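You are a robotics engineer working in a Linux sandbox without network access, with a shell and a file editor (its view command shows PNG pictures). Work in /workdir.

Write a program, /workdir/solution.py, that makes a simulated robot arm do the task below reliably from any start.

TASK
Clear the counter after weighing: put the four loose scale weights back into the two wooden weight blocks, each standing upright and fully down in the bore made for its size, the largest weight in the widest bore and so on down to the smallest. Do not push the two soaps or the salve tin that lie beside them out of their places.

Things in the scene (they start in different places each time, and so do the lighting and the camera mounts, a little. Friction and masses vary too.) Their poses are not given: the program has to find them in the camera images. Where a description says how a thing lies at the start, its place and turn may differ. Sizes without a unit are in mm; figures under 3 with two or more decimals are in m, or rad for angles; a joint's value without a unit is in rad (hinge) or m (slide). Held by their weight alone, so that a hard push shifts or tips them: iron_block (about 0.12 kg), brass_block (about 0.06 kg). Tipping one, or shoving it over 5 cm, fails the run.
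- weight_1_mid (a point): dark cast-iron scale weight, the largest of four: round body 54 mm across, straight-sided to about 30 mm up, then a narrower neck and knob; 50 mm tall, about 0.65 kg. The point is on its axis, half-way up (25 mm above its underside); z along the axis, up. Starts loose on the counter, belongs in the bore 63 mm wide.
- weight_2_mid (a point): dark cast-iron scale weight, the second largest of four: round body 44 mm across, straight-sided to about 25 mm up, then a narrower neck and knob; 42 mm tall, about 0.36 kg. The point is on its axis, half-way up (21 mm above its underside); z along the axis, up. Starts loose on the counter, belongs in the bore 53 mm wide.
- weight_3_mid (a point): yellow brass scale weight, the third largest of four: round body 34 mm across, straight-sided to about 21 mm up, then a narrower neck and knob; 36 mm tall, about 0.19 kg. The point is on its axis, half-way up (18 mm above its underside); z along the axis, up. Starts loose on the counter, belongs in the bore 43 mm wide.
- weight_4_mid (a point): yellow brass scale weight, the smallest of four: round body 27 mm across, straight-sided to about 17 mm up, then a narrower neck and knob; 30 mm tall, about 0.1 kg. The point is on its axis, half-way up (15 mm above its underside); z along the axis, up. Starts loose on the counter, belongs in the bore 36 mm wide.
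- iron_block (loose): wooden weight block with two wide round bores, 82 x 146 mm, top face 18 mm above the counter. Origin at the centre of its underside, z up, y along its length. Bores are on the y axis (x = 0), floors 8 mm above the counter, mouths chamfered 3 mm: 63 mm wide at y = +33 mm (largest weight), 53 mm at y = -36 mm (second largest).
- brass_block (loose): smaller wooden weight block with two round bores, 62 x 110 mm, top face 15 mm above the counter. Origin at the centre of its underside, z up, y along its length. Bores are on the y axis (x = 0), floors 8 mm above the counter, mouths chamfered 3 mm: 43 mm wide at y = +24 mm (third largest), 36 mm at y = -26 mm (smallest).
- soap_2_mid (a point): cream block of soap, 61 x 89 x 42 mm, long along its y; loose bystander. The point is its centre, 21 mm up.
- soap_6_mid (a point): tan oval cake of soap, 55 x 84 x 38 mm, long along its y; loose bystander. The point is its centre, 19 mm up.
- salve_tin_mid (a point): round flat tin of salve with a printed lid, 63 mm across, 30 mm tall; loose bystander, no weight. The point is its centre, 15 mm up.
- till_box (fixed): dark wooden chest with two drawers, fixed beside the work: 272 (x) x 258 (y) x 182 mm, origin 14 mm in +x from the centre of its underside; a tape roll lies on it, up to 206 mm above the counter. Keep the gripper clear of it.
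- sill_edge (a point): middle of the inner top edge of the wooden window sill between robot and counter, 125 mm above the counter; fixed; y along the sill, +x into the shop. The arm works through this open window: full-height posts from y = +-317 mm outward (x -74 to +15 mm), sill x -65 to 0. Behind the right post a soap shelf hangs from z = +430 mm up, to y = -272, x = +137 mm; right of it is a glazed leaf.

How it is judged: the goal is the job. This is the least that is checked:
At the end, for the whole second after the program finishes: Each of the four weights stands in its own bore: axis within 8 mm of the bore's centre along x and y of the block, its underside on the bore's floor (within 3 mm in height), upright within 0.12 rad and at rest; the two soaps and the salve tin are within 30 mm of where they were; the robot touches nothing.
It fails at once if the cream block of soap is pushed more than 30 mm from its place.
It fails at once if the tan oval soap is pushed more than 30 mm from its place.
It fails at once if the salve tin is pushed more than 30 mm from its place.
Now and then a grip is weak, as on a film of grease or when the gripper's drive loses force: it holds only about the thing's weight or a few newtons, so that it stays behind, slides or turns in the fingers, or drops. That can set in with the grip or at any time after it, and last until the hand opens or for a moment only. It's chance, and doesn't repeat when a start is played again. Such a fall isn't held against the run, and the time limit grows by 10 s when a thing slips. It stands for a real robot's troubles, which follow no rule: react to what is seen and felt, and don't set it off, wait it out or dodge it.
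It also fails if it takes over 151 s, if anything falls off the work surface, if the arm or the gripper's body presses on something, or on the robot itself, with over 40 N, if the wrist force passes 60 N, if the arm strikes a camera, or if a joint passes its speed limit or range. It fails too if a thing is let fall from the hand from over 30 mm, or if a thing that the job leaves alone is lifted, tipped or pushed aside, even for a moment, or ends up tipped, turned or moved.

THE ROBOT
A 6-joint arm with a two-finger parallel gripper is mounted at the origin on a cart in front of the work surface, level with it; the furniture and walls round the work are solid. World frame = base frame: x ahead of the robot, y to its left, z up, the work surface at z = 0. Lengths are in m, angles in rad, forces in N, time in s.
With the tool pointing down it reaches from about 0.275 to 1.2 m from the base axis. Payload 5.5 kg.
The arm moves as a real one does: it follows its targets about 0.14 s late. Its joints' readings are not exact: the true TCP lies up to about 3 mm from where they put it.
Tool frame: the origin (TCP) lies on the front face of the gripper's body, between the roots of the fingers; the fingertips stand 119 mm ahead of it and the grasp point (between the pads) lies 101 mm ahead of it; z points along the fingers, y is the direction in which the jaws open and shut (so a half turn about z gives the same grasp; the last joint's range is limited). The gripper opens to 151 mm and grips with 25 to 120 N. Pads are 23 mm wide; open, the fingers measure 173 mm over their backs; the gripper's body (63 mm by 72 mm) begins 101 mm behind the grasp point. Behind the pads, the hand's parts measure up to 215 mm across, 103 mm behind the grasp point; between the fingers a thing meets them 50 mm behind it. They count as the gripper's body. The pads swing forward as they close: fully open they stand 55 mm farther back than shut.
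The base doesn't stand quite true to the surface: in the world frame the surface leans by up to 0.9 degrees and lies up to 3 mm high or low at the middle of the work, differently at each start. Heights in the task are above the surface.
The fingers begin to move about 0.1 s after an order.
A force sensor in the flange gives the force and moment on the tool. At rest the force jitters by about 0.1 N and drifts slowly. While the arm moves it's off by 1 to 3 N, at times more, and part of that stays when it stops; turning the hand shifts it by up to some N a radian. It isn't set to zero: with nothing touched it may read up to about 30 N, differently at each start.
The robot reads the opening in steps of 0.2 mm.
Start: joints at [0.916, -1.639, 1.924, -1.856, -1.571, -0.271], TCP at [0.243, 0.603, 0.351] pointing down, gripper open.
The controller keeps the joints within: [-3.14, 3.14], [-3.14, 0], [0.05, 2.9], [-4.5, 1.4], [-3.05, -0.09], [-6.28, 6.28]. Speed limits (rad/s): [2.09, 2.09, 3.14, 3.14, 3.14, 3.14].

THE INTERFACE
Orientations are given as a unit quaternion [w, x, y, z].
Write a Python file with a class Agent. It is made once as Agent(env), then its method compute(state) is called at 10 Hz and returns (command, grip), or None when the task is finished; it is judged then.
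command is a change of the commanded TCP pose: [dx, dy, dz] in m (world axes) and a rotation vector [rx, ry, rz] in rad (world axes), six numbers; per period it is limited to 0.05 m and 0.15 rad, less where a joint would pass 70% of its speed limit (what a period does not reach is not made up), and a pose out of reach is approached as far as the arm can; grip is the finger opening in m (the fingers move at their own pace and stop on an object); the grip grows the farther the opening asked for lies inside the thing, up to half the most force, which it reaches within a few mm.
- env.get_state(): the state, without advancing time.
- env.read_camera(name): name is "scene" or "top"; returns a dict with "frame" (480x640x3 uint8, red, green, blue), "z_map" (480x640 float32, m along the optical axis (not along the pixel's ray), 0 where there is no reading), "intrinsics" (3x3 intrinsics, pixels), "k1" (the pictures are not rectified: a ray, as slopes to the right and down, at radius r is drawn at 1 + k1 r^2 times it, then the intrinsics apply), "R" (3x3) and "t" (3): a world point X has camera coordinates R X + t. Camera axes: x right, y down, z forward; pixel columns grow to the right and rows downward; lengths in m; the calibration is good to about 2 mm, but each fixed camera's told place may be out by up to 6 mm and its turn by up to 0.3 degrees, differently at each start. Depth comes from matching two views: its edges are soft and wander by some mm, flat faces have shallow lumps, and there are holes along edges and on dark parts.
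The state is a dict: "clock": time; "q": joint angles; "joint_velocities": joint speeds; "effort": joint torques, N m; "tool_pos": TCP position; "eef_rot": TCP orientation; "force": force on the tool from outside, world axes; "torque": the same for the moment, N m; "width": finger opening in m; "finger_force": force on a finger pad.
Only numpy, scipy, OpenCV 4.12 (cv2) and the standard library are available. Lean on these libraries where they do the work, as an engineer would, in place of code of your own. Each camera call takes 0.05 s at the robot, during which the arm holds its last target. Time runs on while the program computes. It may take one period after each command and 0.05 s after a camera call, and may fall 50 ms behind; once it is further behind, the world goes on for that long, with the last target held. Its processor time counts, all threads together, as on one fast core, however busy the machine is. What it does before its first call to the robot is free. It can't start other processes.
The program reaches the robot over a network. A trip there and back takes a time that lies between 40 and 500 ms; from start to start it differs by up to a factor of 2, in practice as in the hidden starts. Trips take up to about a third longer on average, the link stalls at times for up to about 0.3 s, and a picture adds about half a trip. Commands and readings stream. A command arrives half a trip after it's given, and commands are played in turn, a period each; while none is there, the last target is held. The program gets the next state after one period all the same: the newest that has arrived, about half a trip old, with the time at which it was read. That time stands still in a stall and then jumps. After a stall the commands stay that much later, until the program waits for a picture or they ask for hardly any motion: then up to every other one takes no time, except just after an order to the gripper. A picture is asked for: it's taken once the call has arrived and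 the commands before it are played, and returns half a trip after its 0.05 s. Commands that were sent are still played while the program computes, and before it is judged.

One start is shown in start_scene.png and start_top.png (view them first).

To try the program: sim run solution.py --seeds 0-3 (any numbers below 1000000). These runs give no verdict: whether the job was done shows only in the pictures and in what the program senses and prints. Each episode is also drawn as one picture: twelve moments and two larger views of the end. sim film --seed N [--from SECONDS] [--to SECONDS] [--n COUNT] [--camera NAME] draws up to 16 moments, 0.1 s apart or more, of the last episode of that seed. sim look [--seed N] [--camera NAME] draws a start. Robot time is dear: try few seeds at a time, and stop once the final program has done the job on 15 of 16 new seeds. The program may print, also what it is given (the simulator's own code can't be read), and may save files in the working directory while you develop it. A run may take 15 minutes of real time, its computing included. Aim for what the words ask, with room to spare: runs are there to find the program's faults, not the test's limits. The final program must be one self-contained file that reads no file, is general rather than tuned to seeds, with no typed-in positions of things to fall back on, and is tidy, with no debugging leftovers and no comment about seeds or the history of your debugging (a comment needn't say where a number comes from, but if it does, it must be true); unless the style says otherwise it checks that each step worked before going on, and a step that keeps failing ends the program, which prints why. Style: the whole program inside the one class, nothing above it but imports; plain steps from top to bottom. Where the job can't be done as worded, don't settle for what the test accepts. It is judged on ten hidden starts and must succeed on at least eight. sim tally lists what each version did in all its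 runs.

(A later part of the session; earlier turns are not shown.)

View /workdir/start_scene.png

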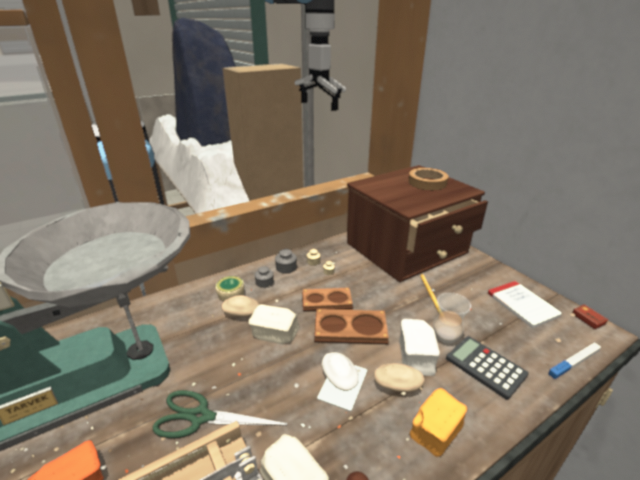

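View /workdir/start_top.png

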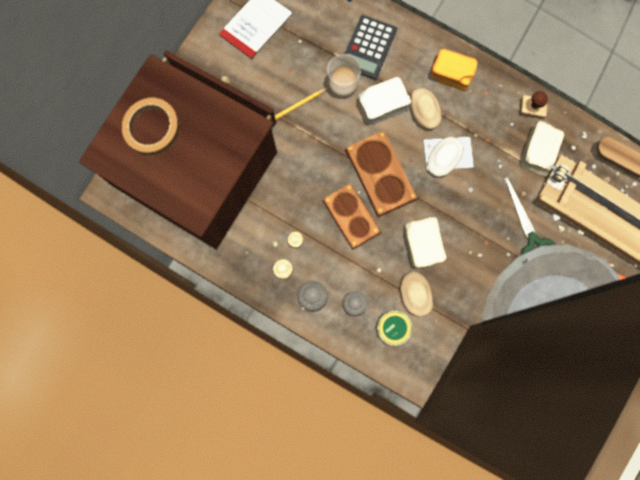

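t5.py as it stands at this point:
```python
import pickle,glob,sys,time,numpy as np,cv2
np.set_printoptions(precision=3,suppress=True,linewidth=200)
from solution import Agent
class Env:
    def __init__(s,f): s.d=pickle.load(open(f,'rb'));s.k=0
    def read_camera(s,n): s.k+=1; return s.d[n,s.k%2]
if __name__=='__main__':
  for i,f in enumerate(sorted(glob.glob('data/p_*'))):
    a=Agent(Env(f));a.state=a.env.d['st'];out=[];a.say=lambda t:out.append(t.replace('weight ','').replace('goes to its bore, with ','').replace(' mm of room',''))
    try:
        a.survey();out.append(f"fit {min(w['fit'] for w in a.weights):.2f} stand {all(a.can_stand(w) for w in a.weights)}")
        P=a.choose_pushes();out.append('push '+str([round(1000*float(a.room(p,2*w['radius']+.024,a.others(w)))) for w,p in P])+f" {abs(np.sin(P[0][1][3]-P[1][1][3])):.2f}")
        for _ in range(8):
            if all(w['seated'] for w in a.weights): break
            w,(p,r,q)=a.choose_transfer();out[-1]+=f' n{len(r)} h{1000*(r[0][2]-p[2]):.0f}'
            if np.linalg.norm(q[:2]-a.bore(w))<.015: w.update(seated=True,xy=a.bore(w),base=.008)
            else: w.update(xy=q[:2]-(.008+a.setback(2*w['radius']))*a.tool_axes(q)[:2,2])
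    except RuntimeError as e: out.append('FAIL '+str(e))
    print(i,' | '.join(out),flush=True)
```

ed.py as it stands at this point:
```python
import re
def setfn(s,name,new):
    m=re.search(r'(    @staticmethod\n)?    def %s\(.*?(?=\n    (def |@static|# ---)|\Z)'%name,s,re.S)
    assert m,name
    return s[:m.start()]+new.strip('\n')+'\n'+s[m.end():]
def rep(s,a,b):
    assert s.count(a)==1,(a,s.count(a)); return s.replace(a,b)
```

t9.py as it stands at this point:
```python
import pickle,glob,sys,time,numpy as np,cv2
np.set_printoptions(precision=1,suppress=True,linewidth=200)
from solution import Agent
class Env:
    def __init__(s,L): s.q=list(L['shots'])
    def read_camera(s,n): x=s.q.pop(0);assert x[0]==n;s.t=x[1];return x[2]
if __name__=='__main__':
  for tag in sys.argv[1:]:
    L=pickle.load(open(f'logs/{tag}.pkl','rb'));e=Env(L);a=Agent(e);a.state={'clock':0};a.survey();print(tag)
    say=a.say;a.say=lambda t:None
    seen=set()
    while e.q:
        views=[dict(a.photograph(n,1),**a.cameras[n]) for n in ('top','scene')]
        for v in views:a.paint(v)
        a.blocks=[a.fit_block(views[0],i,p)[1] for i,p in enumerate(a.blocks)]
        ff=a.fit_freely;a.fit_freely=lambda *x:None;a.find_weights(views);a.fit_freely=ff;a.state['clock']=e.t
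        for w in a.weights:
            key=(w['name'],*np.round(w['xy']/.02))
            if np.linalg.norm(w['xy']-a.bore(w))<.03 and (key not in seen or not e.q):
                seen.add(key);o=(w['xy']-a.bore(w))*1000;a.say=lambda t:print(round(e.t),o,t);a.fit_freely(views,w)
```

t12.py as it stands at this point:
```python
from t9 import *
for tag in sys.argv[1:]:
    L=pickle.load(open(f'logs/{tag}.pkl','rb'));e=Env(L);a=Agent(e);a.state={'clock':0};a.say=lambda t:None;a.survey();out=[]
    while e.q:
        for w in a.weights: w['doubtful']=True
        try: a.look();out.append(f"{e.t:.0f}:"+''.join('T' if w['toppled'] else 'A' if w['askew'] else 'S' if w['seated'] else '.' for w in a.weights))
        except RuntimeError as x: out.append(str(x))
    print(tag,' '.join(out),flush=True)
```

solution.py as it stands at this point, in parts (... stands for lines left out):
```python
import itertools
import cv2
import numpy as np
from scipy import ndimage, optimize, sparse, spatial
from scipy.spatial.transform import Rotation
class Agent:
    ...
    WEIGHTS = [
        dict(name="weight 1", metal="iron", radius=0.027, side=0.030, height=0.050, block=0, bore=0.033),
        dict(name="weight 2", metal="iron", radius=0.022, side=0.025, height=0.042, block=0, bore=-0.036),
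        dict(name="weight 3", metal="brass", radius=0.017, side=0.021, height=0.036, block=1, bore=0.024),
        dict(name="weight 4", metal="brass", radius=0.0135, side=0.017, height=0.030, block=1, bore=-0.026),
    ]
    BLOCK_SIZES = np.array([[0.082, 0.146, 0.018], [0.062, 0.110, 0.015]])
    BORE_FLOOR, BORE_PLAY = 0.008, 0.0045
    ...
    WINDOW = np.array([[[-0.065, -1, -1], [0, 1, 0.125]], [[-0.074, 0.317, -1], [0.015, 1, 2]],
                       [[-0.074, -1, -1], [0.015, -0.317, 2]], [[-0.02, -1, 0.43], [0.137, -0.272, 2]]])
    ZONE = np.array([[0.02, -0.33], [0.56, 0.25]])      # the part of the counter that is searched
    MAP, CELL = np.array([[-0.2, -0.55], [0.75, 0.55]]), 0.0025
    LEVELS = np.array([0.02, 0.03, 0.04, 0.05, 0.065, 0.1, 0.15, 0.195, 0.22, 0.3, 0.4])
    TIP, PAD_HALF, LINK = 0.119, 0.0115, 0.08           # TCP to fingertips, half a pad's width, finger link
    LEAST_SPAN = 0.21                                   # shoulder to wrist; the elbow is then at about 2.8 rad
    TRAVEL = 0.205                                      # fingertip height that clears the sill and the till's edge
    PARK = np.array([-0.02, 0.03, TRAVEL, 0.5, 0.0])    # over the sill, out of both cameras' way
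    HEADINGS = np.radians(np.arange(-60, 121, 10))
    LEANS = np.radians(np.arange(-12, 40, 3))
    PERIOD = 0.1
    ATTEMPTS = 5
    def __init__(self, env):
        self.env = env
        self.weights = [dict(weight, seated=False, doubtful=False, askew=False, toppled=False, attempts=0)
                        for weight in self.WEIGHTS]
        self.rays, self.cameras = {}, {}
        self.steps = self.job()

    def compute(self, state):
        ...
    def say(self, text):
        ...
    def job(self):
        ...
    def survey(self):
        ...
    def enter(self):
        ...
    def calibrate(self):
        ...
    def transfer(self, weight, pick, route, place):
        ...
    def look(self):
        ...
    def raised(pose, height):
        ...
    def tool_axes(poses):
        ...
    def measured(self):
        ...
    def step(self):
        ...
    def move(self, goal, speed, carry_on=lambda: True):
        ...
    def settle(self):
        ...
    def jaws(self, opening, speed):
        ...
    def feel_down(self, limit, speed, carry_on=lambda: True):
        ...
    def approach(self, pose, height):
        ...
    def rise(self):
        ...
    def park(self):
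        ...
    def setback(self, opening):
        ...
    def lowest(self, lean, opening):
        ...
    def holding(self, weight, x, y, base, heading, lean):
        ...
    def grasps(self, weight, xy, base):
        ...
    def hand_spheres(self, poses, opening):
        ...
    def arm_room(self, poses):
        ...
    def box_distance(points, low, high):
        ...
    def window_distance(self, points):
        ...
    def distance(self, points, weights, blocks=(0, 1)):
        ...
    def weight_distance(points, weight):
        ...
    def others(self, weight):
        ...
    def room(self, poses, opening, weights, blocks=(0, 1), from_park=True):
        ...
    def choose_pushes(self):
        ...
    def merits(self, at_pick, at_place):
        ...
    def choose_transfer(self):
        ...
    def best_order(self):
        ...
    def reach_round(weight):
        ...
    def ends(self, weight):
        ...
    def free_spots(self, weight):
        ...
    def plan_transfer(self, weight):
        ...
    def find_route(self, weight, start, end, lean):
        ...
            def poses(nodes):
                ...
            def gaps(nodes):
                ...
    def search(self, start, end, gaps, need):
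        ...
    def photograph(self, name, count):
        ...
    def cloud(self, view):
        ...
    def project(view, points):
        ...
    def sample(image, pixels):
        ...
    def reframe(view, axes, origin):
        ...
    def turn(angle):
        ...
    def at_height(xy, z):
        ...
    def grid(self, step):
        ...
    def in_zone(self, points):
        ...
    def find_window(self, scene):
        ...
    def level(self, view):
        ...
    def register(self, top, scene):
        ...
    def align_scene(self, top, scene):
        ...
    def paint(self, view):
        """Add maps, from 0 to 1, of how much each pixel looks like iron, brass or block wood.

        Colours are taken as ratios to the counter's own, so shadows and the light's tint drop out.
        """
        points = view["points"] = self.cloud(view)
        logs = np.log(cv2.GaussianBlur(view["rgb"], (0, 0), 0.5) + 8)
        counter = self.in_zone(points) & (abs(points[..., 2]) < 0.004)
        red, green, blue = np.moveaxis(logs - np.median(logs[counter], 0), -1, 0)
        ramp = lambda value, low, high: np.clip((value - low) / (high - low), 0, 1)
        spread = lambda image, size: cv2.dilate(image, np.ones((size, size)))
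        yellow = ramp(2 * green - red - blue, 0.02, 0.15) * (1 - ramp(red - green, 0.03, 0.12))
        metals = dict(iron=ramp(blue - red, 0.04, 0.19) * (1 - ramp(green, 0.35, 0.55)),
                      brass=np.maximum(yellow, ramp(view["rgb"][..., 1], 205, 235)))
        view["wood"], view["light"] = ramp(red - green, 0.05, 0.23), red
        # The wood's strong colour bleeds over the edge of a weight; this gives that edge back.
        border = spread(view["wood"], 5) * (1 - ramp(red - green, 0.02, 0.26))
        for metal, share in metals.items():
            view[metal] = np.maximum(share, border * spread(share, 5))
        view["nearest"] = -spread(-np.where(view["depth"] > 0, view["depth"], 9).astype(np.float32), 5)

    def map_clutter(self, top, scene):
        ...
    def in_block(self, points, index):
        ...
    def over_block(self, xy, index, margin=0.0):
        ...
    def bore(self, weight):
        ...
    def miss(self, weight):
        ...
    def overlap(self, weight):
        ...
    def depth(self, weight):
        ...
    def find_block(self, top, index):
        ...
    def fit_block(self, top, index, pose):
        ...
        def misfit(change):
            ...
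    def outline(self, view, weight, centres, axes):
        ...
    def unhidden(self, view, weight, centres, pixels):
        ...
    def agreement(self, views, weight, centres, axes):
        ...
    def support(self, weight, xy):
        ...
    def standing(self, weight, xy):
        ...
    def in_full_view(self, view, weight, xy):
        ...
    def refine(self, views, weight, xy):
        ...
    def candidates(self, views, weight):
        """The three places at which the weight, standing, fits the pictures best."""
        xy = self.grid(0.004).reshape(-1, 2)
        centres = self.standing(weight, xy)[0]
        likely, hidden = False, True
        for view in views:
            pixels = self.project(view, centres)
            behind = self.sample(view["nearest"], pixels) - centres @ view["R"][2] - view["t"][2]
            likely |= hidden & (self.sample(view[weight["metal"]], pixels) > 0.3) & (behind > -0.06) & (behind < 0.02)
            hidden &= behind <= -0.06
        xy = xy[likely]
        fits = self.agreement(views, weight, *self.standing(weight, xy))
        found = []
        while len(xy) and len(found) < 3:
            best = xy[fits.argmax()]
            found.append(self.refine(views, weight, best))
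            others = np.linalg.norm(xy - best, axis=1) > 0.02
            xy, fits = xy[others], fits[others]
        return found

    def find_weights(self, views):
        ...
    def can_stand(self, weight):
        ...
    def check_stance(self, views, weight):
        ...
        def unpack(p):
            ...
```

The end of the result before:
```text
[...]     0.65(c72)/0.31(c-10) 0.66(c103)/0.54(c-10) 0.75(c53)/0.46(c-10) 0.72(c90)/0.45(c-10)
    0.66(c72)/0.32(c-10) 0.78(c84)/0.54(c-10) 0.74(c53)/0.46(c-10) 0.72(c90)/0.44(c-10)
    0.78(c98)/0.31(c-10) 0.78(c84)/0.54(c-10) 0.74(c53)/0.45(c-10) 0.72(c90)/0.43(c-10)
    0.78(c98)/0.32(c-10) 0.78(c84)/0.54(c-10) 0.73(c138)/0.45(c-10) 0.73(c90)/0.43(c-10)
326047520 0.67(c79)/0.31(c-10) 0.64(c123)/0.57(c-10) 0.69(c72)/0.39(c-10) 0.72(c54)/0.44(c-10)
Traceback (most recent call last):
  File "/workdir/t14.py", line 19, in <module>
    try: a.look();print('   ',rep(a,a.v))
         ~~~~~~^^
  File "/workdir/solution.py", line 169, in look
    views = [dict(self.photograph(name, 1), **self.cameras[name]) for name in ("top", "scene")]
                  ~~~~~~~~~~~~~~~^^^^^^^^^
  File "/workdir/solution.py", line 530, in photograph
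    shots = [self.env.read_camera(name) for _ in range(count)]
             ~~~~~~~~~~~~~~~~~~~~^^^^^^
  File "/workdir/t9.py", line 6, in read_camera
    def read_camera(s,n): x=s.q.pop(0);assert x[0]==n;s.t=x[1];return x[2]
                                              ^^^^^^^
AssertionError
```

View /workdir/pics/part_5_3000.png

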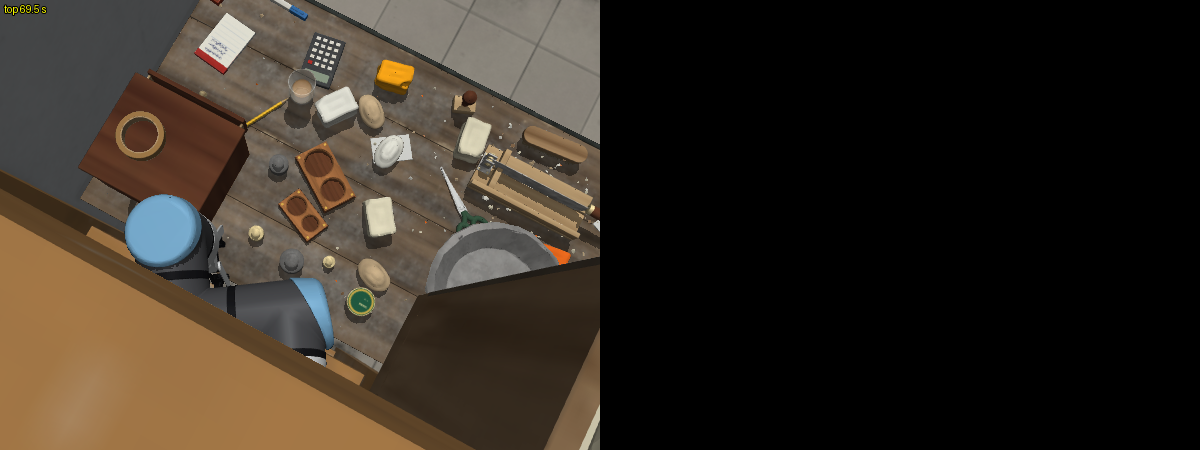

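```bash
cd /workdir; cat > t15.py <<'E'
from t5 import *
fs=sorted(glob.glob('data/p_*'))+sorted(glob.glob('old/p_*'))
for i in range(int(sys.argv[1]),len(fs),4):
    a=Agent(Env(fs[i]));a.state=a.env.d['st'];fw=a.find_weights
    def hook(v): fw(v);a.v=v
    a.find_weights=hook;a.survey();o=[]
    def tint(view,w,xy):
        pts=view['points'];logs=np.log(cv2.GaussianBlur(view["rgb"],(0,0),.5)+8);c=a.in_zone(pts)&(abs(pts[...,2])<.004)
        r,g,b=np.moveaxis(logs-np.median(logs[c],0),-1,0)
        P=a.at_height(xy+np.mgrid[-3:4,-3:4].reshape(2,-1).T*.0035,.028);px=a.project(view,P)
        return np.percentile(a.sample(2*g-r-b,px),[10,50,90]).round(2)
    for w in a.weights:
        c=a.candidates(a.v,w)
        wrong=[(f,xy) for f,xy in c if min(np.linalg.norm(xy-v['xy']) for v in a.weights)>.025]
        f,xy=max(wrong,key=lambda c:c[0]) if wrong else (0,np.zeros(2))
        o.append(f"{w['fit']:.2f}/{f:.2f}")
        if w['name'][-1]=='2' and len(sys.argv)>2: o.append(f"{tint(a.v[0],w,w['xy'])} {tint(a.v[0],w,xy)} {tint(a.v[1],w,w['xy'])} {tint(a.v[1],w,xy)}")
    print(i,*o,flush=True)
E
for k in 0 1 2 3; do timeout 900 python3 t15.py $k x > t15_$k.txt & done; wait; cat t15_?.txt | sort -n
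```

```text
0 0.72/0.35 0.71/0.57 [-0.02 -0.02 -0.01] [0.55 0.82 0.86] [-0.01 -0.01 -0.01] [0.57 0.77 0.84] 0.73/0.36 0.72/0.48
1 0.73/0.35 0.68/0.61 [-0.02 -0.02 -0.01] [0.51 0.96 1.07] [-0.02 -0.01 -0.01] [0.58 0.81 0.88] 0.75/0.43 0.76/0.46
2 0.70/0.30 0.62/0.54 [-0.03 -0.02 -0.01] [0.48 0.76 0.79] [-0.02 -0.01 -0.01] [0.58 0.8  0.9 ] 0.68/0.36 0.61/0.41
3 0.64/0.36 0.77/0.56 [-0.02 -0.02 -0.01] [0.54 1.05 1.1 ] [-0.02 -0.02 -0.01] [0.6  0.78 0.88] 0.76/0.43 0.73/0.46
4 0.73/0.34 0.75/0.61 [-0.02 -0.01 -0.01] [0.49 1.02 1.05] [-0.01 -0.01 -0.01] [0.56 0.79 0.85] 0.73/0.38 0.75/0.47
5 0.64/0.33 0.59/0.58 [-0.02 -0.01 -0.  ] [0.47 0.92 1.08] [-0.02 -0.02 -0.01] [0.51 0.66 0.7 ] 0.73/0.44 0.71/0.41
6 0.67/0.37 0.68/0.60 [-0.02 -0.01 -0.01] [0.58 1.07 1.11] [-0.02 -0.01 -0.01] [0.6  0.8  0.89] 0.75/0.41 0.73/0.45
7 0.67/0.36 0.67/0.56 [-0.03 -0.02 -0.02] [0.56 0.93 0.98] [-0.03 -0.02 -0.01] [0.56 0.73 0.8 ] 0.73/0.39 0.71/0.51
8 0.70/0.34 0.65/0.59 [-0.02 -0.01 -0.  ] [0.6  1.02 1.07] [-0.02 -0.01 -0.01] [0.57 0.77 0.86] 0.72/0.35 0.67/0.46
9 0.66/0.28 0.76/0.59 [-0.02 -0.01 -0.01] [0.58 1.03 1.08] [-0.02 -0.01 -0.01] [0.6  0.77 0.87] 0.71/0.41 0.76/0.39
10 0.69/0.37 0.71/0.57 [-0.02 -0.01  0.  ] [0.52 1.   1.06] [-0.01 -0.01 -0.  ] [0.56 0.75 0.85] 0.74/0.39 0.74/0.52
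11 0.61/0.28 0.68/0.58 [-0.02 -0.02 -0.01] [0.53 0.98 1.06] [-0.02 -0.01 -0.01] [0.54 0.76 0.87] 0.70/0.46 0.68/0.43
12 0.78/0.34 0.65/0.59 [-0.02 -0.02 -0.01] [0.5  0.89 0.93] [-0.02 -0.01 -0.01] [0.6  0.79 0.88] 0.74/0.44 0.75/0.47
13 0.69/0.32 0.69/0.52 [-0.02 -0.01 -0.  ] [0.62 1.04 1.09] [-0.02 -0.01 -0.01] [0.46 0.62 0.73] 0.72/0.41 0.74/0.46
14 0.66/0.37 0.72/0.59 [-0.02 -0.02 -0.01] [0.47 1.04 1.09] [-0.02 -0.01 -0.01] [0.59 0.79 0.88] 0.79/0.43 0.78/0.47
15 0.61/0.35 0.62/0.59 [-0.03 -0.02 -0.01] [0.49 0.9  0.97] [-0.02 -0.01 -0.01] [0.57 0.73 0.78] 0.78/0.45 0.73/0.43
16 0.73/0.32 0.66/0.61 [-0.03 -0.02 -0.01] [0.53 0.85 0.89] [-0.02 -0.01 -0.01] [0.59 0.79 0.89] 0.79/0.37 0.75/0.42
17 0.66/0.28 0.69/0.62 [-0.02 -0.02 -0.01] [0.56 1.02 1.07] [-0.02 -0.01 -0.01] [0.49 0.59 0.63] 0.68/0.34 0.72/0.42
18 0.65/0.31 0.70/0.55 [-0.02 -0.01 -0.  ] [0.63 1.06 1.1 ] [-0.02 -0.01 -0.01] [0.54 0.69 0.73] 0.71/0.46 0.73/0.42
19 0.71/0.37 0.63/0.56 [-0.02 -0.02 -0.01] [0.53 1.   1.07] [-0.02 -0.01 -0.01] [0.57 0.79 0.86] 0.73/0.37 0.74/0.48
20 0.69/0.36 0.70/0.58 [-0.02 -0.02 -0.01] [0.57 1.05 1.09] [-0.02 -0.01 -0.01] [0.6  0.8  0.89] 0.74/0.39 0.75/0.46
21 0.65/0.32 0.67/0.56 [-0.03 -0.02 -0.01] [0.52 0.77 0.8 ] [-0.01 -0.01 -0.  ] [0.58 0.77 0.86] 0.55/0.36 0.70/0.43
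22 0.68/0.36 0.68/0.61 [-0.02 -0.01 -0.  ] [0.5  0.73 0.78] [-0.02 -0.01 -0.01] [0.55 0.8  0.86] 0.73/0.44 0.73/0.47
23 0.69/0.36 0.70/0.56 [-0.03 -0.02 -0.01] [0.53 1.   1.05] [-0.02 -0.02 -0.01] [0.54 0.75 0.83] 0.71/0.41 0.68/0.57
24 0.59/0.35 0.60/0.57 [-0.03 -0.02 -0.01] [0.52 0.81 0.84] [-0.02 -0.02 -0.01] [0.55 0.67 0.72] 0.72/0.40 0.76/0.46
25 0.78/0.33 0.67/0.58 [-0.02 -0.01 -0.01] [0.47 0.97 1.07] [-0.02 -0.01 -0.01] [0.58 0.78 0.85] 0.78/0.39 0.74/0.41
26 0.69/0.30 0.65/0.58 [-0.02 -0.02 -0.01] [0.59 1.03 1.08] [-0.02 -0.02 -0.01] [0.52 0.66 0.71] 0.72/0.40 0.67/0.42
27 0.63/0.27 0.63/0.54 [-0.03 -0.02 -0.01] [0.51 0.86 0.92] [-0.02 -0.02 -0.01] [0.48 0.61 0.64] 0.70/0.43 0.67/0.39
28 0.76/0.33 0.71/0.57 [-0.02 -0.02 -0.01] [0.52 0.95 1.04] [-0.02 -0.01 -0.  ] [0.55 0.78 0.84] 0.70/0.43 0.72/0.45
29 0.73/0.31 0.74/0.57 [-0.02 -0.01 -0.  ] [0.6  1.07 1.11] [-0.01 -0.01 -0.01] [0.57 0.77 0.86] 0.78/0.35 0.71/0.43
30 0.72/0.36 0.72/0.59 [-0.02 -0.01 -0.01] [0.55 0.97 1.05] [-0.02 -0.01 -0.01] [0.58 0.77 0.85] 0.74/0.43 0.71/0.48
31 0.72/0.35 0.75/0.63 [-0.02 -0.01 -0.  ] [0.57 1.03 1.07] [-0.01 -0.01 -0.  ] [0.6  0.78 0.86] 0.75/0.37 0.74/0.48
32 0.67/0.32 0.64/0.57 [-0.02 -0.01 -0.  ] [0.54 1.   1.04] [-0.02 -0.01 -0.01] [0.49 0.6  0.65] 0.70/0.40 0.72/0.43
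33 0.72/0.35 0.70/0.57 [-0.02 -0.01 -0.  ] [0.55 1.   1.08] [-0.01 -0.01 -0.01] [0.55 0.79 0.85] 0.70/0.35 0.72/0.55
34 0.65/0.35 0.67/0.60 [-0.02 -0.02 -0.01] [0.54 0.85 0.88] [-0.02 -0.01 -0.01] [0.57 0.76 0.8 ] 0.76/0.45 0.76/0.44
35 0.66/0.33 0.67/0.60 [-0.02 -0.02 -0.01] [0.51 0.94 1.08] [-0.02 -0.01 -0.01] [0.53 0.69 0.72] 0.76/0.43 0.79/0.41
36 0.66/0.36 0.71/0.59 [-0.02 -0.01 -0.01] [0.59 1.07 1.11] [-0.01 -0.01 -0.01] [0.6 0.8 0.9] 0.74/0.44 0.79/0.45
37 0.68/0.35 0.69/0.60 [-0.02 -0.01 -0.  ] [0.61 1.09 1.12] [-0.02 -0.02 -0.01] [0.55 0.7  0.75] 0.75/0.46 0.72/0.46
38 0.56/0.34 0.63/0.54 [-0.02 -0.01 -0.01] [0.53 0.86 0.89] [-0.02 -0.01 -0.01] [0.5  0.59 0.61] 0.75/0.38 0.72/0.44
39 0.68/0.37 0.63/0.57 [-0.02 -0.01  0.07] [0.54 1.03 1.11] [-0.02 -0.01 -0.01] [0.53 0.69 0.74] 0.79/0.45 0.76/0.49
40 0.70/0.35 0.64/0.58 [-0.03 -0.02 -0.01] [0.49 1.01 1.09] [-0.01 -0.01 -0.01] [0.61 0.78 0.88] 0.72/0.43 0.77/0.48
41 0.71/0.36 0.72/0.63 [-0.03 -0.01 -0.01] [0.55 1.03 1.08] [-0.01 -0.01 -0.  ] [0.57 0.78 0.86] 0.72/0.36 0.72/0.49
42 0.69/0.37 0.63/0.57 [-0.02 -0.02 -0.01] [0.54 1.07 1.09] [-0.02 -0.02 -0.01] [0.61 0.79 0.88] 0.73/0.40 0.77/0.46
43 0.73/0.34 0.75/0.58 [-0.03 -0.02 -0.01] [0.47 0.83 0.87] [-0.02 -0.01 -0.01] [0.6  0.77 0.85] 0.73/0.41 0.73/0.46
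```

```bash
cd /workdir; cp solution.py v10.py; cat > t16.py <<'E'
from t5 import *
fs=sorted(glob.glob('data/p_*'))+sorted(glob.glob('old/p_*'))
rows=[]
for i in [1,7,10,21,23,33,39,2]:
    a=Agent(Env(fs[i]));a.state=a.env.d['st'];fw=a.find_weights
    def hook(v): fw(v);a.v=v
    a.find_weights=hook;a.survey();o=[];cl=a.clutter;row=[]
    def tint(view,xy,z,s):
        pts=view['points'];logs=np.log(cv2.GaussianBlur(view["rgb"],(0,0),.5)+8);c=a.in_zone(pts)&(abs(pts[...,2])<.004)
        r,g,b=np.moveaxis(logs-np.median(logs[c],0),-1,0)
        P=a.at_height(xy+np.mgrid[-3:4,-3:4].reshape(2,-1).T*s,z);px=a.project(view,P)
        return np.percentile(a.sample(g-r,px),[2,50,98]).round(2)
    for w in a.weights[1:]:
        c=a.candidates(a.v,w)
        wrong=[(f,xy) for f,xy in c if min(np.linalg.norm(xy-v['xy']) for v in a.weights)>.025]
        f,xy=max(wrong,key=lambda c:c[0]) if wrong else (0,np.zeros(2))
        o.append(f"{w['fit']:.2f}/{f:.2f} {tint(a.v[0],w['xy'],.02,w['radius']/5)} {tint(a.v[0],xy,.02,w['radius']/5)}")
        for q in (w['xy'],xy):
            for v in a.v:
                u,vv=a.project(v,np.append(q,.02)).astype(int);row.append(cv2.resize(cv2.getRectSubPix(v['rgb'].astype(np.uint8),(50,50),(float(u),float(vv))),(100,100)))
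    rows.append(np.hstack(row));print(i,*o,flush=True)
cv2.imwrite('o.png',np.vstack(rows)[...,::-1])
E
timeout 900 python3 t16.py
```

View /workdir/o.png

```text
1 0.68/0.61 [0.08 0.09 0.1 ] [0.28 0.86 0.91] 0.75/0.43 [0.06 0.08 0.09] [0.09 0.09 0.09] 0.76/0.46 [0.06 0.08 0.09] [0.13 0.17 0.18]
7 0.67/0.56 [0.09 0.1  0.11] [0.34 0.81 0.87] 0.73/0.39 [0.03 0.08 0.1 ] [0.1  0.1  0.11] 0.71/0.51 [0.04 0.08 0.1 ] [0.1  0.11 0.11]
10 0.71/0.57 [0.09 0.1  0.11] [0.35 0.84 0.9 ] 0.74/0.39 [0.01 0.06 0.09] [0.1 0.1 0.1] 0.74/0.52 [0.02 0.06 0.09] [0.08 0.1  0.11]
21 0.67/0.56 [0.07 0.08 0.09] [0.29 0.61 0.64] 0.55/0.36 [-0.18 -0.17 -0.17] [0.02 0.18 0.62] 0.70/0.43 [0.02 0.05 0.07] [0.11 0.18 0.19]
23 0.70/0.56 [0.09 0.1  0.11] [0.34 0.84 0.89] 0.71/0.41 [0.03 0.08 0.11] [0.12 0.12 0.12] 0.68/0.57 [0.02 0.03 0.1 ] [0.1  0.12 0.12]
33 0.70/0.57 [0.09 0.09 0.1 ] [0.32 0.86 0.9 ] 0.70/0.35 [0.02 0.08 0.1 ] [0.11 0.11 0.11] 0.72/0.55 [0.02 0.08 0.11] [0.08 0.11 0.11]
39 0.63/0.57 [-0.11  0.1   0.1 ] [0.32 0.88 0.95] 0.79/0.45 [0.1  0.14 0.15] [0.14 0.15 0.15] 0.76/0.49 [0.11 0.13 0.15] [0.23 0.26 0.27]
2 0.62/0.54 [0.06 0.08 0.09] [0.28 0.61 0.64] 0.68/0.36 [0.03 0.09 0.13] [0.05 0.29 0.63] 0.61/0.41 [-0.14 -0.13 -0.12] [0.13 0.21 0.21]
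```

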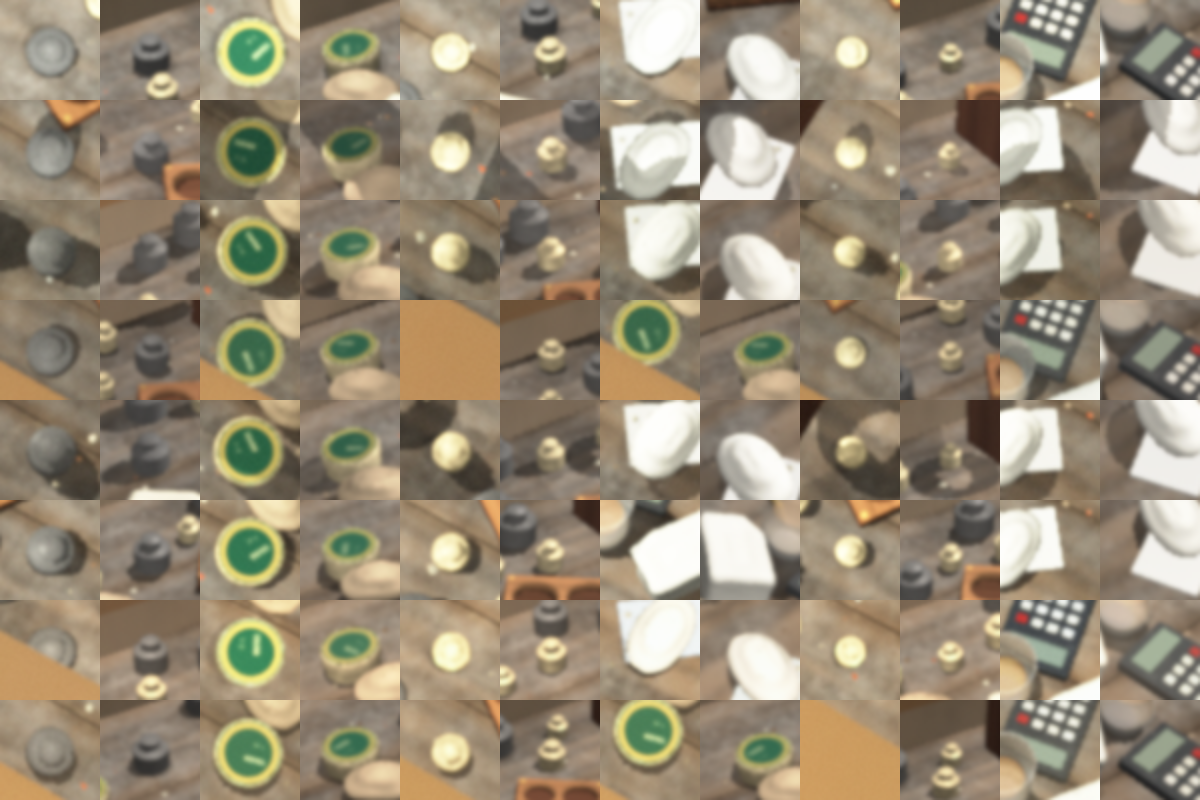

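```bash
cd /workdir; python3 - <<'E'
from ed import *
s=open('solution.py').read()
s=rep(s,'''        for metal, share in metals.items():
            view[metal] = np.maximum(share, border * spread(share, 5))
''','''        not_green = 1 - ramp(green - red, 0.2, 0.3)      # the salve tin's lid is as round as a weight
        for metal, share in metals.items():
            view[metal] = not_green * np.maximum(share, border * spread(share, 5))
''')
open('solution.py','w').write(s)
E
cat > t17.py <<'E'
from t5 import *
import t9
def rep(a):
    o=[]
    for w in a.weights:
        c=a.candidates(a.v,w)
        wrong=[(f,xy) for f,xy in c if min(np.linalg.norm(xy-v['xy']) for v in a.weights)>.025]
        f,xy=max(wrong,key=lambda c:c[0]) if wrong else (0,np.zeros(2))
        C=a.standing(w,np.array([w['xy'],xy]))[0]
        b=[1000*(a.sample(v['nearest'],a.project(v,C))-C@v['R'][2]-v['t'][2]) for v in a.v]
        o.append(f"{w['fit']:.2f}/{f:.2f} [{b[0][0]:4.0f} {b[1][0]:4.0f}|{b[0][1]:4.0f} {b[1][1]:4.0f}]")
    return ' '.join(o)
fs=sorted(glob.glob('data/p_*'))+sorted(glob.glob('old/p_*'))+sorted(glob.glob('logs/*'))
for i in range(int(sys.argv[1]),len(fs),4):
    lg='logs' in fs[i]
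    a=Agent(t9.Env(pickle.load(open(fs[i],'rb'))) if lg else Env(fs[i]));a.state={'clock':0};a.say=lambda t:None;fw=a.find_weights
    def hook(v): fw(v);a.v=v
    a.find_weights=hook;a.survey();print(i,rep(a),flush=True)
    try:
        while lg and a.env.q: a.look()
        if lg: print(i,rep(a),'end',flush=True)
    except (AssertionError,RuntimeError) as e: print(i,'x',e)
E
for k in 0 1 2 3; do timeout 900 python3 t17.py $k > t17_$k.txt & done; wait; cat t17_?.txt | sort -ns
```

```text
0 0.72/0.35 [ -24  -25|  11    9] 0.71/0.29 [ -21  -19|   6    1] 0.73/0.34 [ -14  -14| -18  -29] 0.72/0.48 [ -10  -13|  -1   -6]
1 0.73/0.35 [ -24  -22|  10    9] 0.68/0.00 [ -20  -20|7625   20] 0.75/0.43 [ -15  -17| -18  -28] 0.76/0.46 [  -9  -14|   1   -6]
2 0.70/0.30 [-1241  -24|   7    8] 0.62/0.00 [ -18  -20|-1234   12] 0.68/0.34 [ -11  -14| -15  -28] 0.61/0.40 [-1259  -10| -11   -5]
3 0.64/0.36 [ -25  -22|   6    7] 0.77/0.30 [ -20  -21|   0    2] 0.76/0.43 [ -10  -16| -12  -31] 0.73/0.46 [ -11  -12|  -8   -6]
4 0.73/0.34 [ -25  -25|   8   10] 0.75/0.29 [ -14  -18|   5    4] 0.73/0.33 [ -14  -16| -34  -46] 0.75/0.47 [  -7  -13|  -2   -4]
5 0.64/0.33 [ -22  -26|   7    9] 0.59/0.27 [ -21  -20|   6    6] 0.73/0.44 [ -10  -16| -13  -31] 0.71/0.41 [  -8   -9|  -5   -2]
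6 0.67/0.37 [ -21  -21|   9    8] 0.68/0.29 [ -15  -19|   4    3] 0.75/0.41 [  -9  -17| -16  -27] 0.73/0.44 [  -7  -10|  -8   -5]
7 0.67/0.36 [ -26  -23|   8    8] 0.67/0.29 [ -20  -20|   7    6] 0.73/0.39 [ -15  -17| -23  -25] 0.71/0.51 [  -8  -10|   9   12]
8 0.70/0.34 [ -22  -23|  11   10] 0.65/0.31 [ -26  -19|   5    4] 0.72/0.33 [ -11  -18| -35  -45] 0.67/0.46 [  -8  -10|  -1   -4]
9 0.66/0.28 [ -23  -24|  -1    8] 0.76/0.22 [ -21  -20|  -3    5] 0.71/0.41 [ -14  -15| -19  -27] 0.76/0.39 [  -9  -12|  -7   -3]
10 0.69/0.37 [ -23  -22|   7   12] 0.71/0.30 [ -17  -18|   3    5] 0.74/0.39 [ -10  -14| -19  -29] 0.74/0.52 [ -11  -11|   8    8]
11 0.61/0.28 [ -24  -22|  11   10] 0.68/0.28 [ -15  -17|   8    5] 0.70/0.46 [ -15  -15| -19  -28] 0.68/0.43 [ -10  -11|   0   -2]
12 0.78/0.34 [ -19  -28|   7   10] 0.65/0.28 [ -19  -20|   3    6] 0.74/0.44 [ -17  -17| -14  -28] 0.75/0.47 [  -6  -12|  -5   -2]
13 0.69/0.32 [ -27  -23|   9    7] 0.69/0.29 [ -19  -18|   1   -1] 0.72/0.41 [ -14  -13| -17  -27] 0.74/0.46 [  -4  -11|  -6   -7]
14 0.66/0.37 [ -22  -25|  11   11] 0.72/0.28 [ -20  -20|   5    7] 0.79/0.43 [ -15  -16| -11  -29] 0.78/0.46 [ -12  -12|  -5   -1]
15 0.61/0.35 [ -22  -23|   8    9] 0.62/0.00 [ -16  -22| -86   20] 0.78/0.45 [ -14  -17| -15  -26] 0.73/0.43 [ -14  -12|  -1   -3]
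16 0.73/0.32 [ -23  -24|  11    9] 0.66/0.28 [ -19  -20|   7    5] 0.79/0.37 [ -16  -14| -16  -30] 0.75/0.42 [  -8   -9|  -0   -3]
17 0.66/0.28 [ -26  -23|  14    9] 0.69/0.28 [ -22  -19|  12    3] 0.68/0.33 [ -14  -19| -15  -27] 0.72/0.42 [  -4  -12|   5   -6]
18 0.65/0.31 [ -27  -25|  13   11] 0.70/0.26 [ -15  -23|   8    5] 0.71/0.46 [ -15  -20| -17  -28] 0.73/0.42 [  -6  -16|  -0   -3]
19 0.71/0.37 [ -23  -23|  10    9] 0.63/0.31 [ -19  -20|   7    4] 0.73/0.36 [ -13  -16| -21  -29] 0.74/0.48 [  -7  -11|   0   -2]
20 0.69/0.36 [ -21  -22|   8   10] 0.70/0.28 [ -16  -21|   3    4] 0.74/0.38 [ -16  -16| -18  -27] 0.75/0.46 [  -6  -14|  -7   -3]
21 0.65/0.32 [ -26  -22|   0   12] 0.67/0.31 [ -19  -19|  -4    5] 0.55/0.35 [-1245  -17| -11  -28] 0.70/0.43 [ -12  -16|  -8   -2]
22 0.68/0.36 [ -25  -26|   5    9] 0.68/0.29 [ -17  -19|  -2    3] 0.73/0.44 [ -13  -17| -13  -29] 0.73/0.47 [  -7  -12|  -7   -5]
23 0.69/0.36 [ -21  -23|  10   12] 0.70/0.30 [ -17  -19|   8    6] 0.71/0.41 [  -8  -16| -15  -28] 0.68/0.57 [  -5   -9|   3   10]
24 0.59/0.35 [ -24  -22|  11    9] 0.60/0.26 [ -16  -19|   9    1] 0.72/0.40 [  -9  -14| -18  -28] 0.76/0.44 [  -8  -12|   1   -7]
25 0.78/0.33 [ -25  -23|   7   11] 0.67/0.28 [ -22  -19|   4    5] 0.78/0.39 [  -8  -16| -13  -28] 0.74/0.41 [  -7  -11|  -3   -3]
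26 0.69/0.30 [ -26  -26|  13   10] 0.65/0.26 [ -22  -24|  10    6] 0.72/0.40 [ -15  -18| -21  -27] 0.67/0.41 [ -11  -10|   3   -1]
27 0.63/0.27 [ -24  -23|  12    9] 0.63/0.23 [ -17  -18|   9    5] 0.70/0.43 [ -15  -15| -18  -26] 0.67/0.39 [ -11   -9|   1   -2]
28 0.76/0.33 [ -21  -23|   6    9] 0.71/0.00 [ -17  -21| 553   21] 0.70/0.43 [ -11  -15| -17  -26] 0.72/0.45 [  -6  -10|  -3   -3]
29 0.73/0.31 [ -24  -25|  15    8] 0.74/0.00 [ -17  -19|7648   12] 0.78/0.32 [ -13  -17| -18  -28] 0.71/0.42 [  -9  -12|   2   -3]
30 0.72/0.36 [ -22  -27|  12    8] 0.72/0.31 [ -23  -21|   6    4] 0.74/0.43 [ -14  -15| -15  -29] 0.71/0.48 [  -7  -16|  -6   -4]
31 0.72/0.35 [ -24  -23|   5    8] 0.75/0.30 [ -18  -19|  -2    3] 0.75/0.35 [ -10  -13| -15  -29] 0.74/0.48 [ -10  -11|  -8   -6]
32 0.67/0.32 [ -25  -23|  10    7] 0.64/0.26 [ -16  -20|   6    4] 0.70/0.40 [ -15  -16| -16  -29] 0.72/0.43 [  -7  -12|  -1   -3]
33 0.72/0.35 [ -22  -26|   8    9] 0.70/0.00 [ -20  -21|7603   23] 0.70/0.35 [  -8  -15| -28  -42] 0.72/0.55 [ -11  -13|  10    9]
34 0.65/0.35 [ -25  -24|  10    9] 0.67/0.26 [ -17  -20|   8    5] 0.76/0.45 [ -13  -16| -16  -29] 0.76/0.44 [  -7  -11|  -1   -3]
35 0.66/0.33 [ -20  -24|  12    6] 0.67/0.26 [ -15  -20|   6    2] 0.76/0.43 [ -13  -14| -16  -27] 0.79/0.40 [  -8  -16|  -2   -5]
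36 0.66/0.36 [ -24  -25|   5   11] 0.71/0.27 [ -25  -21|   3    4] 0.74/0.44 [ -11  -18| -15  -27] 0.79/0.39 [  -6  -11| -16  -30]
37 0.68/0.35 [ -24  -27|   7    9] 0.69/0.28 [ -19  -22|   4    6] 0.75/0.46 [ -16  -16| -14  -28] 0.72/0.46 [  -8  -12|  -2   -1]
38 0.56/0.34 [ -24  -23|  10    6] 0.63/0.29 [ -19  -20|   6   -2] 0.75/0.38 [ -18  -17| -13  -27] 0.72/0.44 [ -11  -12|  -0  -10]
39 0.68/0.36 [ -25  -24|   7    7] 0.63/0.27 [-1169  -20|   1    4] 0.79/0.45 [ -12  -16| -14  -27] 0.76/0.41 [  -7  -12|   5   10]
40 0.70/0.35 [ -22  -26|  11    8] 0.64/0.28 [ -17  -21|  -0    1] 0.72/0.43 [ -54  -17| -16  -27] 0.77/0.47 [  -7  -14|  -7   -6]
41 0.71/0.36 [ -25  -26|   8   11] 0.72/0.29 [ -22  -19|   3    3] 0.72/0.36 [ -12  -16| -32  -43] 0.72/0.49 [ -10  -11|  -3   -3]
42 0.69/0.37 [ -25  -23|  16    8] 0.63/0.29 [ -19  -20|   9    3] 0.73/0.40 [ -13  -14| -15  -24] 0.77/0.46 [  -3  -12|  -2   -4]
43 0.73/0.34 [ -23  -28|  16    9] 0.75/0.30 [ -18  -19|  14    3] 0.73/0.41 [ -13  -14| -19  -28] 0.73/0.46 [  -7  -14|   7   -5]
44 0.67/0.31 [ -26  -24|  11    8] 0.64/0.26 [ -16  -21|   5    5] 0.69/0.39 [ -14  -16| -15  -29] 0.72/0.44 [  -7  -12|  -2   -3]
44 0.67/0.31 [ -25  -24|   5    9] 0.65/0.26 [ -18  -20|  -0    5] 0.68/0.40 [ -15  -18| -20  -30] 0.71/0.45 [  -8  -10|  -6   -3] end
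45 0.66/0.32 [ -29  -21|   8    8] 0.66/0.28 [ -15  -19|   3    3] 0.74/0.45 [  -9  -13| -18  -26] 0.73/0.43 [  -5  -10|  -3   -4]
45 0.78/0.32 [ -20  -23|   7   11] 0.78/0.29 [ -16  -16|   1    6] 0.73/0.45 [ -10  -15| -17  -27] 0.73/0.42 [ -11  -10|  -6   -2] end
46 0.67/0.31 [ -26  -24|  11    8] 0.64/0.26 [ -16  -21|   5    5] 0.69/0.39 [ -14  -16| -15  -29] 0.72/0.44 [  -7  -12|  -2   -3]
46 x 
47 0.68/0.35 [ -23  -27|   7    8] 0.69/0.28 [ -19  -21|   5    6] 0.75/0.46 [ -14  -16| -15  -29] 0.72/0.47 [  -9  -13|  -2   -2]
47 0.74/0.35 [ -23  -23|  10    9] 0.77/0.28 [ -18  -20|   6    5] 0.75/0.45 [ -13  -19| -14  -30] 0.73/0.47 [ -12  -13|  -0   -2] end
48 0.70/0.35 [ -21  -27|  10    8] 0.65/0.28 [ -19  -21|  -1    1] 0.71/0.42 [ -55  -17| -16  -27] 0.77/0.49 [  -6  -14|  -8   -6]
48 0.77/0.35 [ -23  -23|  16    8] 0.85/0.00 [ -16  -20|-1235   10] 0.75/0.42 [ -14  -14| -13  -27] 0.75/0.47 [  -5  -17|   2   -7] end
49 0.68/0.36 [ -24  -24|   4    8] 0.63/0.27 [-1040  -20|  -0    4] 0.79/0.45 [ -11  -16| -14  -27] 0.76/0.41 [  -7  -12|   2   10]
49 0.75/0.36 [ -21  -24|   0    8] 0.74/0.00 [ -22  -20|-1239   17] 0.74/0.44 [ -14  -15| -14  -28] 0.72/0.41 [ -10  -10|  -7    8] end
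50 0.65/0.34 [ -24  -23|   9    9] 0.67/0.26 [ -17  -19|   6    4] 0.76/0.45 [ -12  -16| -17  -30] 0.76/0.43 [  -7  -11|  -2   -4]
50 0.67/0.34 [ -24  -24|   7    9] 0.69/0.26 [ -17  -19|   5    3] 0.68/0.46 [  -7  -15| -15  -31] 0.69/0.43 [ -12  -13|  -1   -4] end
51 0.56/0.34 [ -25  -23|   9    6] 0.63/0.29 [ -19  -20|   7   -2] 0.74/0.38 [ -19  -16| -14  -27] 0.72/0.45 [ -10  -12|  -0   -9]
51 0.67/0.34 [ -26  -24|   8    7] 0.67/0.29 [ -15  -19|   5    2] 0.71/0.40 [ -13  -14| -13  -28] 0.71/0.44 [  -7  -11|  -3   -6] end
52 0.71/0.36 [ -26  -26|   9   11] 0.72/0.29 [ -21  -18|   3    3] 0.72/0.36 [ -11  -15| -30  -44] 0.72/0.48 [ -10  -11|  -5   -2]
52 0.79/0.35 [ -25  -22|   7   10] 0.77/0.29 [ -20  -20|   5    3] 0.70/0.36 [ -19  -13| -32  -45] 0.68/0.49 [ -10  -10|  -1   -4] end
53 0.69/0.37 [ -26  -23|  14    9] 0.62/0.30 [ -20  -19|   8    3] 0.73/0.40 [ -14  -15| -15  -26] 0.77/0.45 [  -6  -12|  -0   -4]
53 0.79/0.36 [ -16  -22|  11    9] 0.82/0.29 [ -19  -18|   8    3] 0.75/0.42 [ -14  -17| -17  -26] 0.74/0.46 [  -6  -11|   0   -4] end
54 0.67/0.31 [ -26  -24|  11    8] 0.64/0.26 [ -16  -21|   5    5] 0.69/0.39 [ -14  -16| -15  -29] 0.72/0.44 [  -7  -12|  -2   -3]
54 0.68/0.32 [ -27  -22|  11    8] 0.70/0.26 [ -19  -21|   2    4] 0.70/0.40 [ -14  -16| -18  -30] 0.68/0.45 [  -9  -11|  -4   -3] end
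55 0.72/0.35 [ -26  -22|   8    8] 0.75/0.30 [ -18  -19|  -2    3] 0.76/0.35 [  -8  -13| -15  -28] 0.75/0.49 [  -9  -12|  -8   -7]
55 0.83/0.35 [ -23  -22|   8    6] 0.81/0.00 [ -13  -19|7631   13] 0.75/0.37 [ -15  -14| -17  -29] 0.72/0.47 [  -8   -9|  -4   -4] end
56 0.72/0.36 [ -22  -27|  10    9] 0.70/0.30 [ -16  -21|   7    3] 0.70/0.35 [  -8  -14| -30  -43] 0.72/0.55 [ -12  -13|   8    8]
56 0.78/0.35 [ -26  -22|  11    8] 0.75/0.00 [ -19  -19|7603   23] 0.69/0.35 [ -16  -15| -18  -30] 0.68/0.54 [  -9  -10|  10    8] end
57 0.73/0.34 [ -23  -28|  15    8] 0.75/0.30 [ -17  -19|  13    2] 0.72/0.41 [ -14  -13| -20  -28] 0.73/0.45 [ -10  -13|   7   -6]
57 0.75/0.34 [ -22  -21|  14    8] 0.80/0.00 [ -18  -18|7627   21] 0.75/0.42 [ -13  -15| -17  -29] 0.71/0.45 [  -7  -13|   3   -6] end
58 0.66/0.36 [ -24  -25|   5   11] 0.71/0.27 [ -25  -21|   3    5] 0.74/0.44 [ -13  -17| -15  -27] 0.79/0.38 [  -6  -11| -16  -30]
58 0.66/0.36 [ -26  -24|   2   13] 0.83/0.26 [ -21  -18|  -1    4] 0.74/0.44 [ -15  -17| -13  -27] 0.79/0.38 [  -8  -12| -12  -29] end
59 0.66/0.33 [ -19  -24|  10    6] 0.67/0.26 [ -14  -21|   5    2] 0.76/0.43 [ -13  -16| -15  -28] 0.78/0.40 [  -9  -14|  -3   -5]
59 0.73/0.32 [ -21  -23|   8    6] 0.74/0.00 [ -22  -22|1548   19] 0.69/0.44 [ -13  -17| -15  -27] 0.70/0.40 [  -4  -13| -12  -29] end
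60 0.68/0.35 [ -25  -22|  11    8] 0.71/0.31 [ -19  -19|   4    1] 0.72/0.39 [ -13  -17| -17  -28] 0.75/0.42 [  -6  -12|   9    9]
60 0.68/0.35 [ -27  -21|  12    8] 0.76/0.31 [ -19  -19|   6    3] 0.72/0.40 [ -17  -14| -19  -27] 0.66/0.42 [  -4  -15|  11   11] end
61 0.71/0.36 [ -24  -24|  10    9] 0.63/0.28 [ -20  -18|   6    3] 0.72/0.41 [ -16  -16| -14  -28] 0.81/0.46 [  -7  -13|  -2   -5]
61 0.70/0.37 [ -24  -24|  10    8] 0.77/0.29 [ -22  -21|   6    3] 0.71/0.42 [ -15  -16| -15  -28] 0.67/0.45 [  -6  -13|  -1   -5] end
62 0.73/0.34 [ -26  -23|  12    9] 0.73/0.27 [ -16  -20|   4    4] 0.76/0.42 [ -14  -16| -13  -28] 0.73/0.43 [ -11  -11|  -3   -3]
62 0.49/0.34 [ -30  -33|  11    8] 0.73/0.27 [ -18  -20|   5    3] 0.76/0.43 [ -15  -18| -15  -29] 0.72/0.44 [ -10  -11|  -3   -5] end
63 0.67/0.31 [ -23  -23|  11    9] 0.66/0.25 [ -17  -23|   6    5] 0.73/0.41 [ -16  -12| -19  -27] 0.71/0.43 [ -10  -12|  -0   -4]
63 0.48/0.30 [ -30  -35|  12    7] 0.64/0.00 [ -17  -17|-779   12] 0.73/0.43 [ -13  -12| -17  -29] 0.59/0.43 [ -10  -15|  -0   -4] end
```

```bash
cd /workdir; python3 - <<'E'
from ed import *
s=open('solution.py').read()
s=rep(s,'''            likely |= hidden & (self.sample(view[weight["metal"]], pixels) > 0.3) & (behind > -0.06) & (behind < 0.02)
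            hidden &= behind <= -0.06
''','''            likely |= hidden & (self.sample(view[weight["metal"]], pixels) > 0.3) & (behind > -0.06) & (behind < 0.003)
            hidden &= behind <= -0.06
        if self.clutter is not None:
            likely &= self.distance(self.at_height(xy, 0.0), [], ()) > 0
''')
s=rep(s,'self.rays, self.cameras = {}, {}','self.rays, self.cameras, self.clutter = {}, {}, None')
s=rep(s,'"""The three places at which the weight, standing, fits the pictures best."""','"""The three places, clear of the clutter, at which the weight, standing, fits the pictures best."""')
open('solution.py','w').write(s)
E
cat t17_?.txt | sort -ns > before.txt
for k in 0 1 2 3; do timeout 900 python3 t17.py $k > t17_$k.txt & done; wait; cat t17_?.txt | sort -ns > after.txt
python3 - <<'E'
import re,numpy as np
for f in ('before.txt','after.txt'):
    A=np.array([[list(map(float,m)) for m in re.findall(r'(\d\.\d\d)/(-?\d\.\d\d)',l)] for l in open(f) if '/' in l])
    print(f,len(A),'min true',A[...,0].min(0),'max wrong',A[...,1].max(0),'min margin',(A[...,0]-A[...,1]).min(0).round(2));B=A if f[0]=='b' else print(abs(A-B)[...,0].max())
E
grep x after.txt; timeout 900 python3 t12.py $(ls logs | sed 's/.pkl//' | grep -v 326047520)
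```

```text
before.txt 83 min true [0.48 0.59 0.55 0.59] max wrong [0.37 0.31 0.46 0.57] min margin [0.15 0.32 0.2  0.11]
after.txt 83 min true [0.48 0.59 0.55 0.59] max wrong [0.36 0.29 0.39 0.57] min margin [0.3  0.34 0.28 0.11]
0.0
46 x 
081975058 26:.... 36:.... 45:.... 53:.... 62:.... 71:....
241902468 28:.... 45:.S.. 63:SS.. 79:SS..
353297392 25:.... 44:S... 63:SS.. 79:SSS. 89:SSS. 104:SSSS
353544928 25:.... 43:S... 58:S.S. 72:S.SS 89:SSSS
353596859 23:.... 40:S... 57:S..S 74:S.SS 90:SSSS
353602695 25:.... 41:...S 51:...S 61:...S 78:..SS 93:.SSS 111:SSSS
510738834 25:.... 41:...S 50:...S 67:..SS 85:S.SS 96:S.SS 114:SSSS
515038758 22:.... 38:...S 55:..SS 72:S.SS 88:SSSS
531445761 25:.... 43:.... 60:.S.. 79:SS.. 94:SS.S 110:SSSS
550880221 26:.... 41:...S 57:..SS 71:.SSS
551079993 22:.... 36:.... 53:.S.. 70:SS.. 78:SS.. 93:SSS. 106:SSSS
551212177 23:.... 39:...S 53:.S.S 69:.SSS 78:.SSS 94:SSSS
567300980 25:.... 43:.S.. 62:SS.. 78:SSS. 93:SSSS
811826277 24:.... 35:.S..
811837398 22:.... 34:...A 53:.... 70:...S 84:..AS 94:..AS 106:S.AS 117:SSAS
920393881 24:.... 39:.S.. 51:.S.A 67:.S.T 83:.S.T 98:.S.T 114:.S.T 126:.S.T 141:.SST
920791209 25:.... 35:...A 51:...T 67:...T 84:...T 100:...T 116:...T 132:.S.T 147:.S.T
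920967171 25:.... 41:.S.. 55:TS.. 73:T... 93:T... 110:T... 128:T... 146:T...
920972868 26:.... 42:.S.. 54:AS.. 65:AS.T 82:AS.T 98:AS.T 115:AS.T 133:AS.T
```

```bash
cd /workdir; python3 - <<'E'
from ed import *
s=open('solution.py').read()
s=rep(s,'''        likely, hidden = False, True
''','''        likely, hidden, empty = False, True, False
''')
s=rep(s,''' > 0.3) & (behind > -0.06) & (behind < 0.003)
            hidden &= behind <= -0.06
        if self.clutter is not None:
            likely &= self.distance(self.at_height(xy, 0.0), [], ()) > 0
        xy = xy[likely]
''',''' > 0.3) & (behind > -0.06) & (behind < 0.02)
            hidden &= behind <= -0.06
            empty |= (behind > 0.003) & (behind < 0.1)       # the camera sees through where the weight would be
        if self.clutter is not None:
            likely &= self.distance(self.at_height(xy, 0.0), [], ()) > 0
        xy = xy[likely & ~empty]
''')
open('solution.py','w').write(s)
E
for k in 0 1 2 3; do timeout 900 python3 t17.py $k > t17_$k.txt & done; wait; cat t17_?.txt | sort -ns > after.txt
python3 - <<'E'
import re,numpy as np
for f in ('before.txt','after.txt'):
    A=np.array([[list(map(float,m)) for m in re.findall(r'(\d\.\d\d)/(-?\d\.\d\d)',l)] for l in open(f) if '/' in l])
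    print(f,len(A),'min true',A[...,0].min(0),'max wrong',A[...,1].max(0),'min margin',(A[...,0]-A[...,1]).min(0).round(2));B=A if f[0]=='b' else print(abs(A-B)[...,0].max())
E
grep x after.txt; timeout 900 python3 t12.py $(ls logs | sed 's/.pkl//' | grep -v 326047520) | tail -6; awk 'length>120' solution.py
```

```text
before.txt 83 min true [0.48 0.59 0.55 0.59] max wrong [0.37 0.31 0.46 0.57] min margin [0.15 0.32 0.2  0.11]
after.txt 83 min true [0.48 0.59 0.55 0.59] max wrong [0.   0.29 0.39 0.5 ] min margin [0.48 0.34 0.28 0.16]
0.0
46 x 
811826277 24:.... 35:.S..
811837398 22:.... 34:...A 53:.... 70:...S 84:..AS 94:..AS 106:S.AS 117:SSAS
920393881 24:.... 39:.S.. 51:.S.T 67:.S.T 83:.S.T 98:.S.T 114:.S.T 126:.S.T 141:.SST
920791209 25:.... 35:...T 51:...T 67:...T 84:...T 100:...T 116:...T 132:.S.T 147:.S.T
920967171 25:.... 41:.S.. 55:TS.. 73:T... 93:T... 110:T... 128:T... 146:T...
920972868 26:.... 42:.S.. 54:AS.. 65:AS.T 82:AS.T 98:AS.T 115:AS.T 133:AS.T
```

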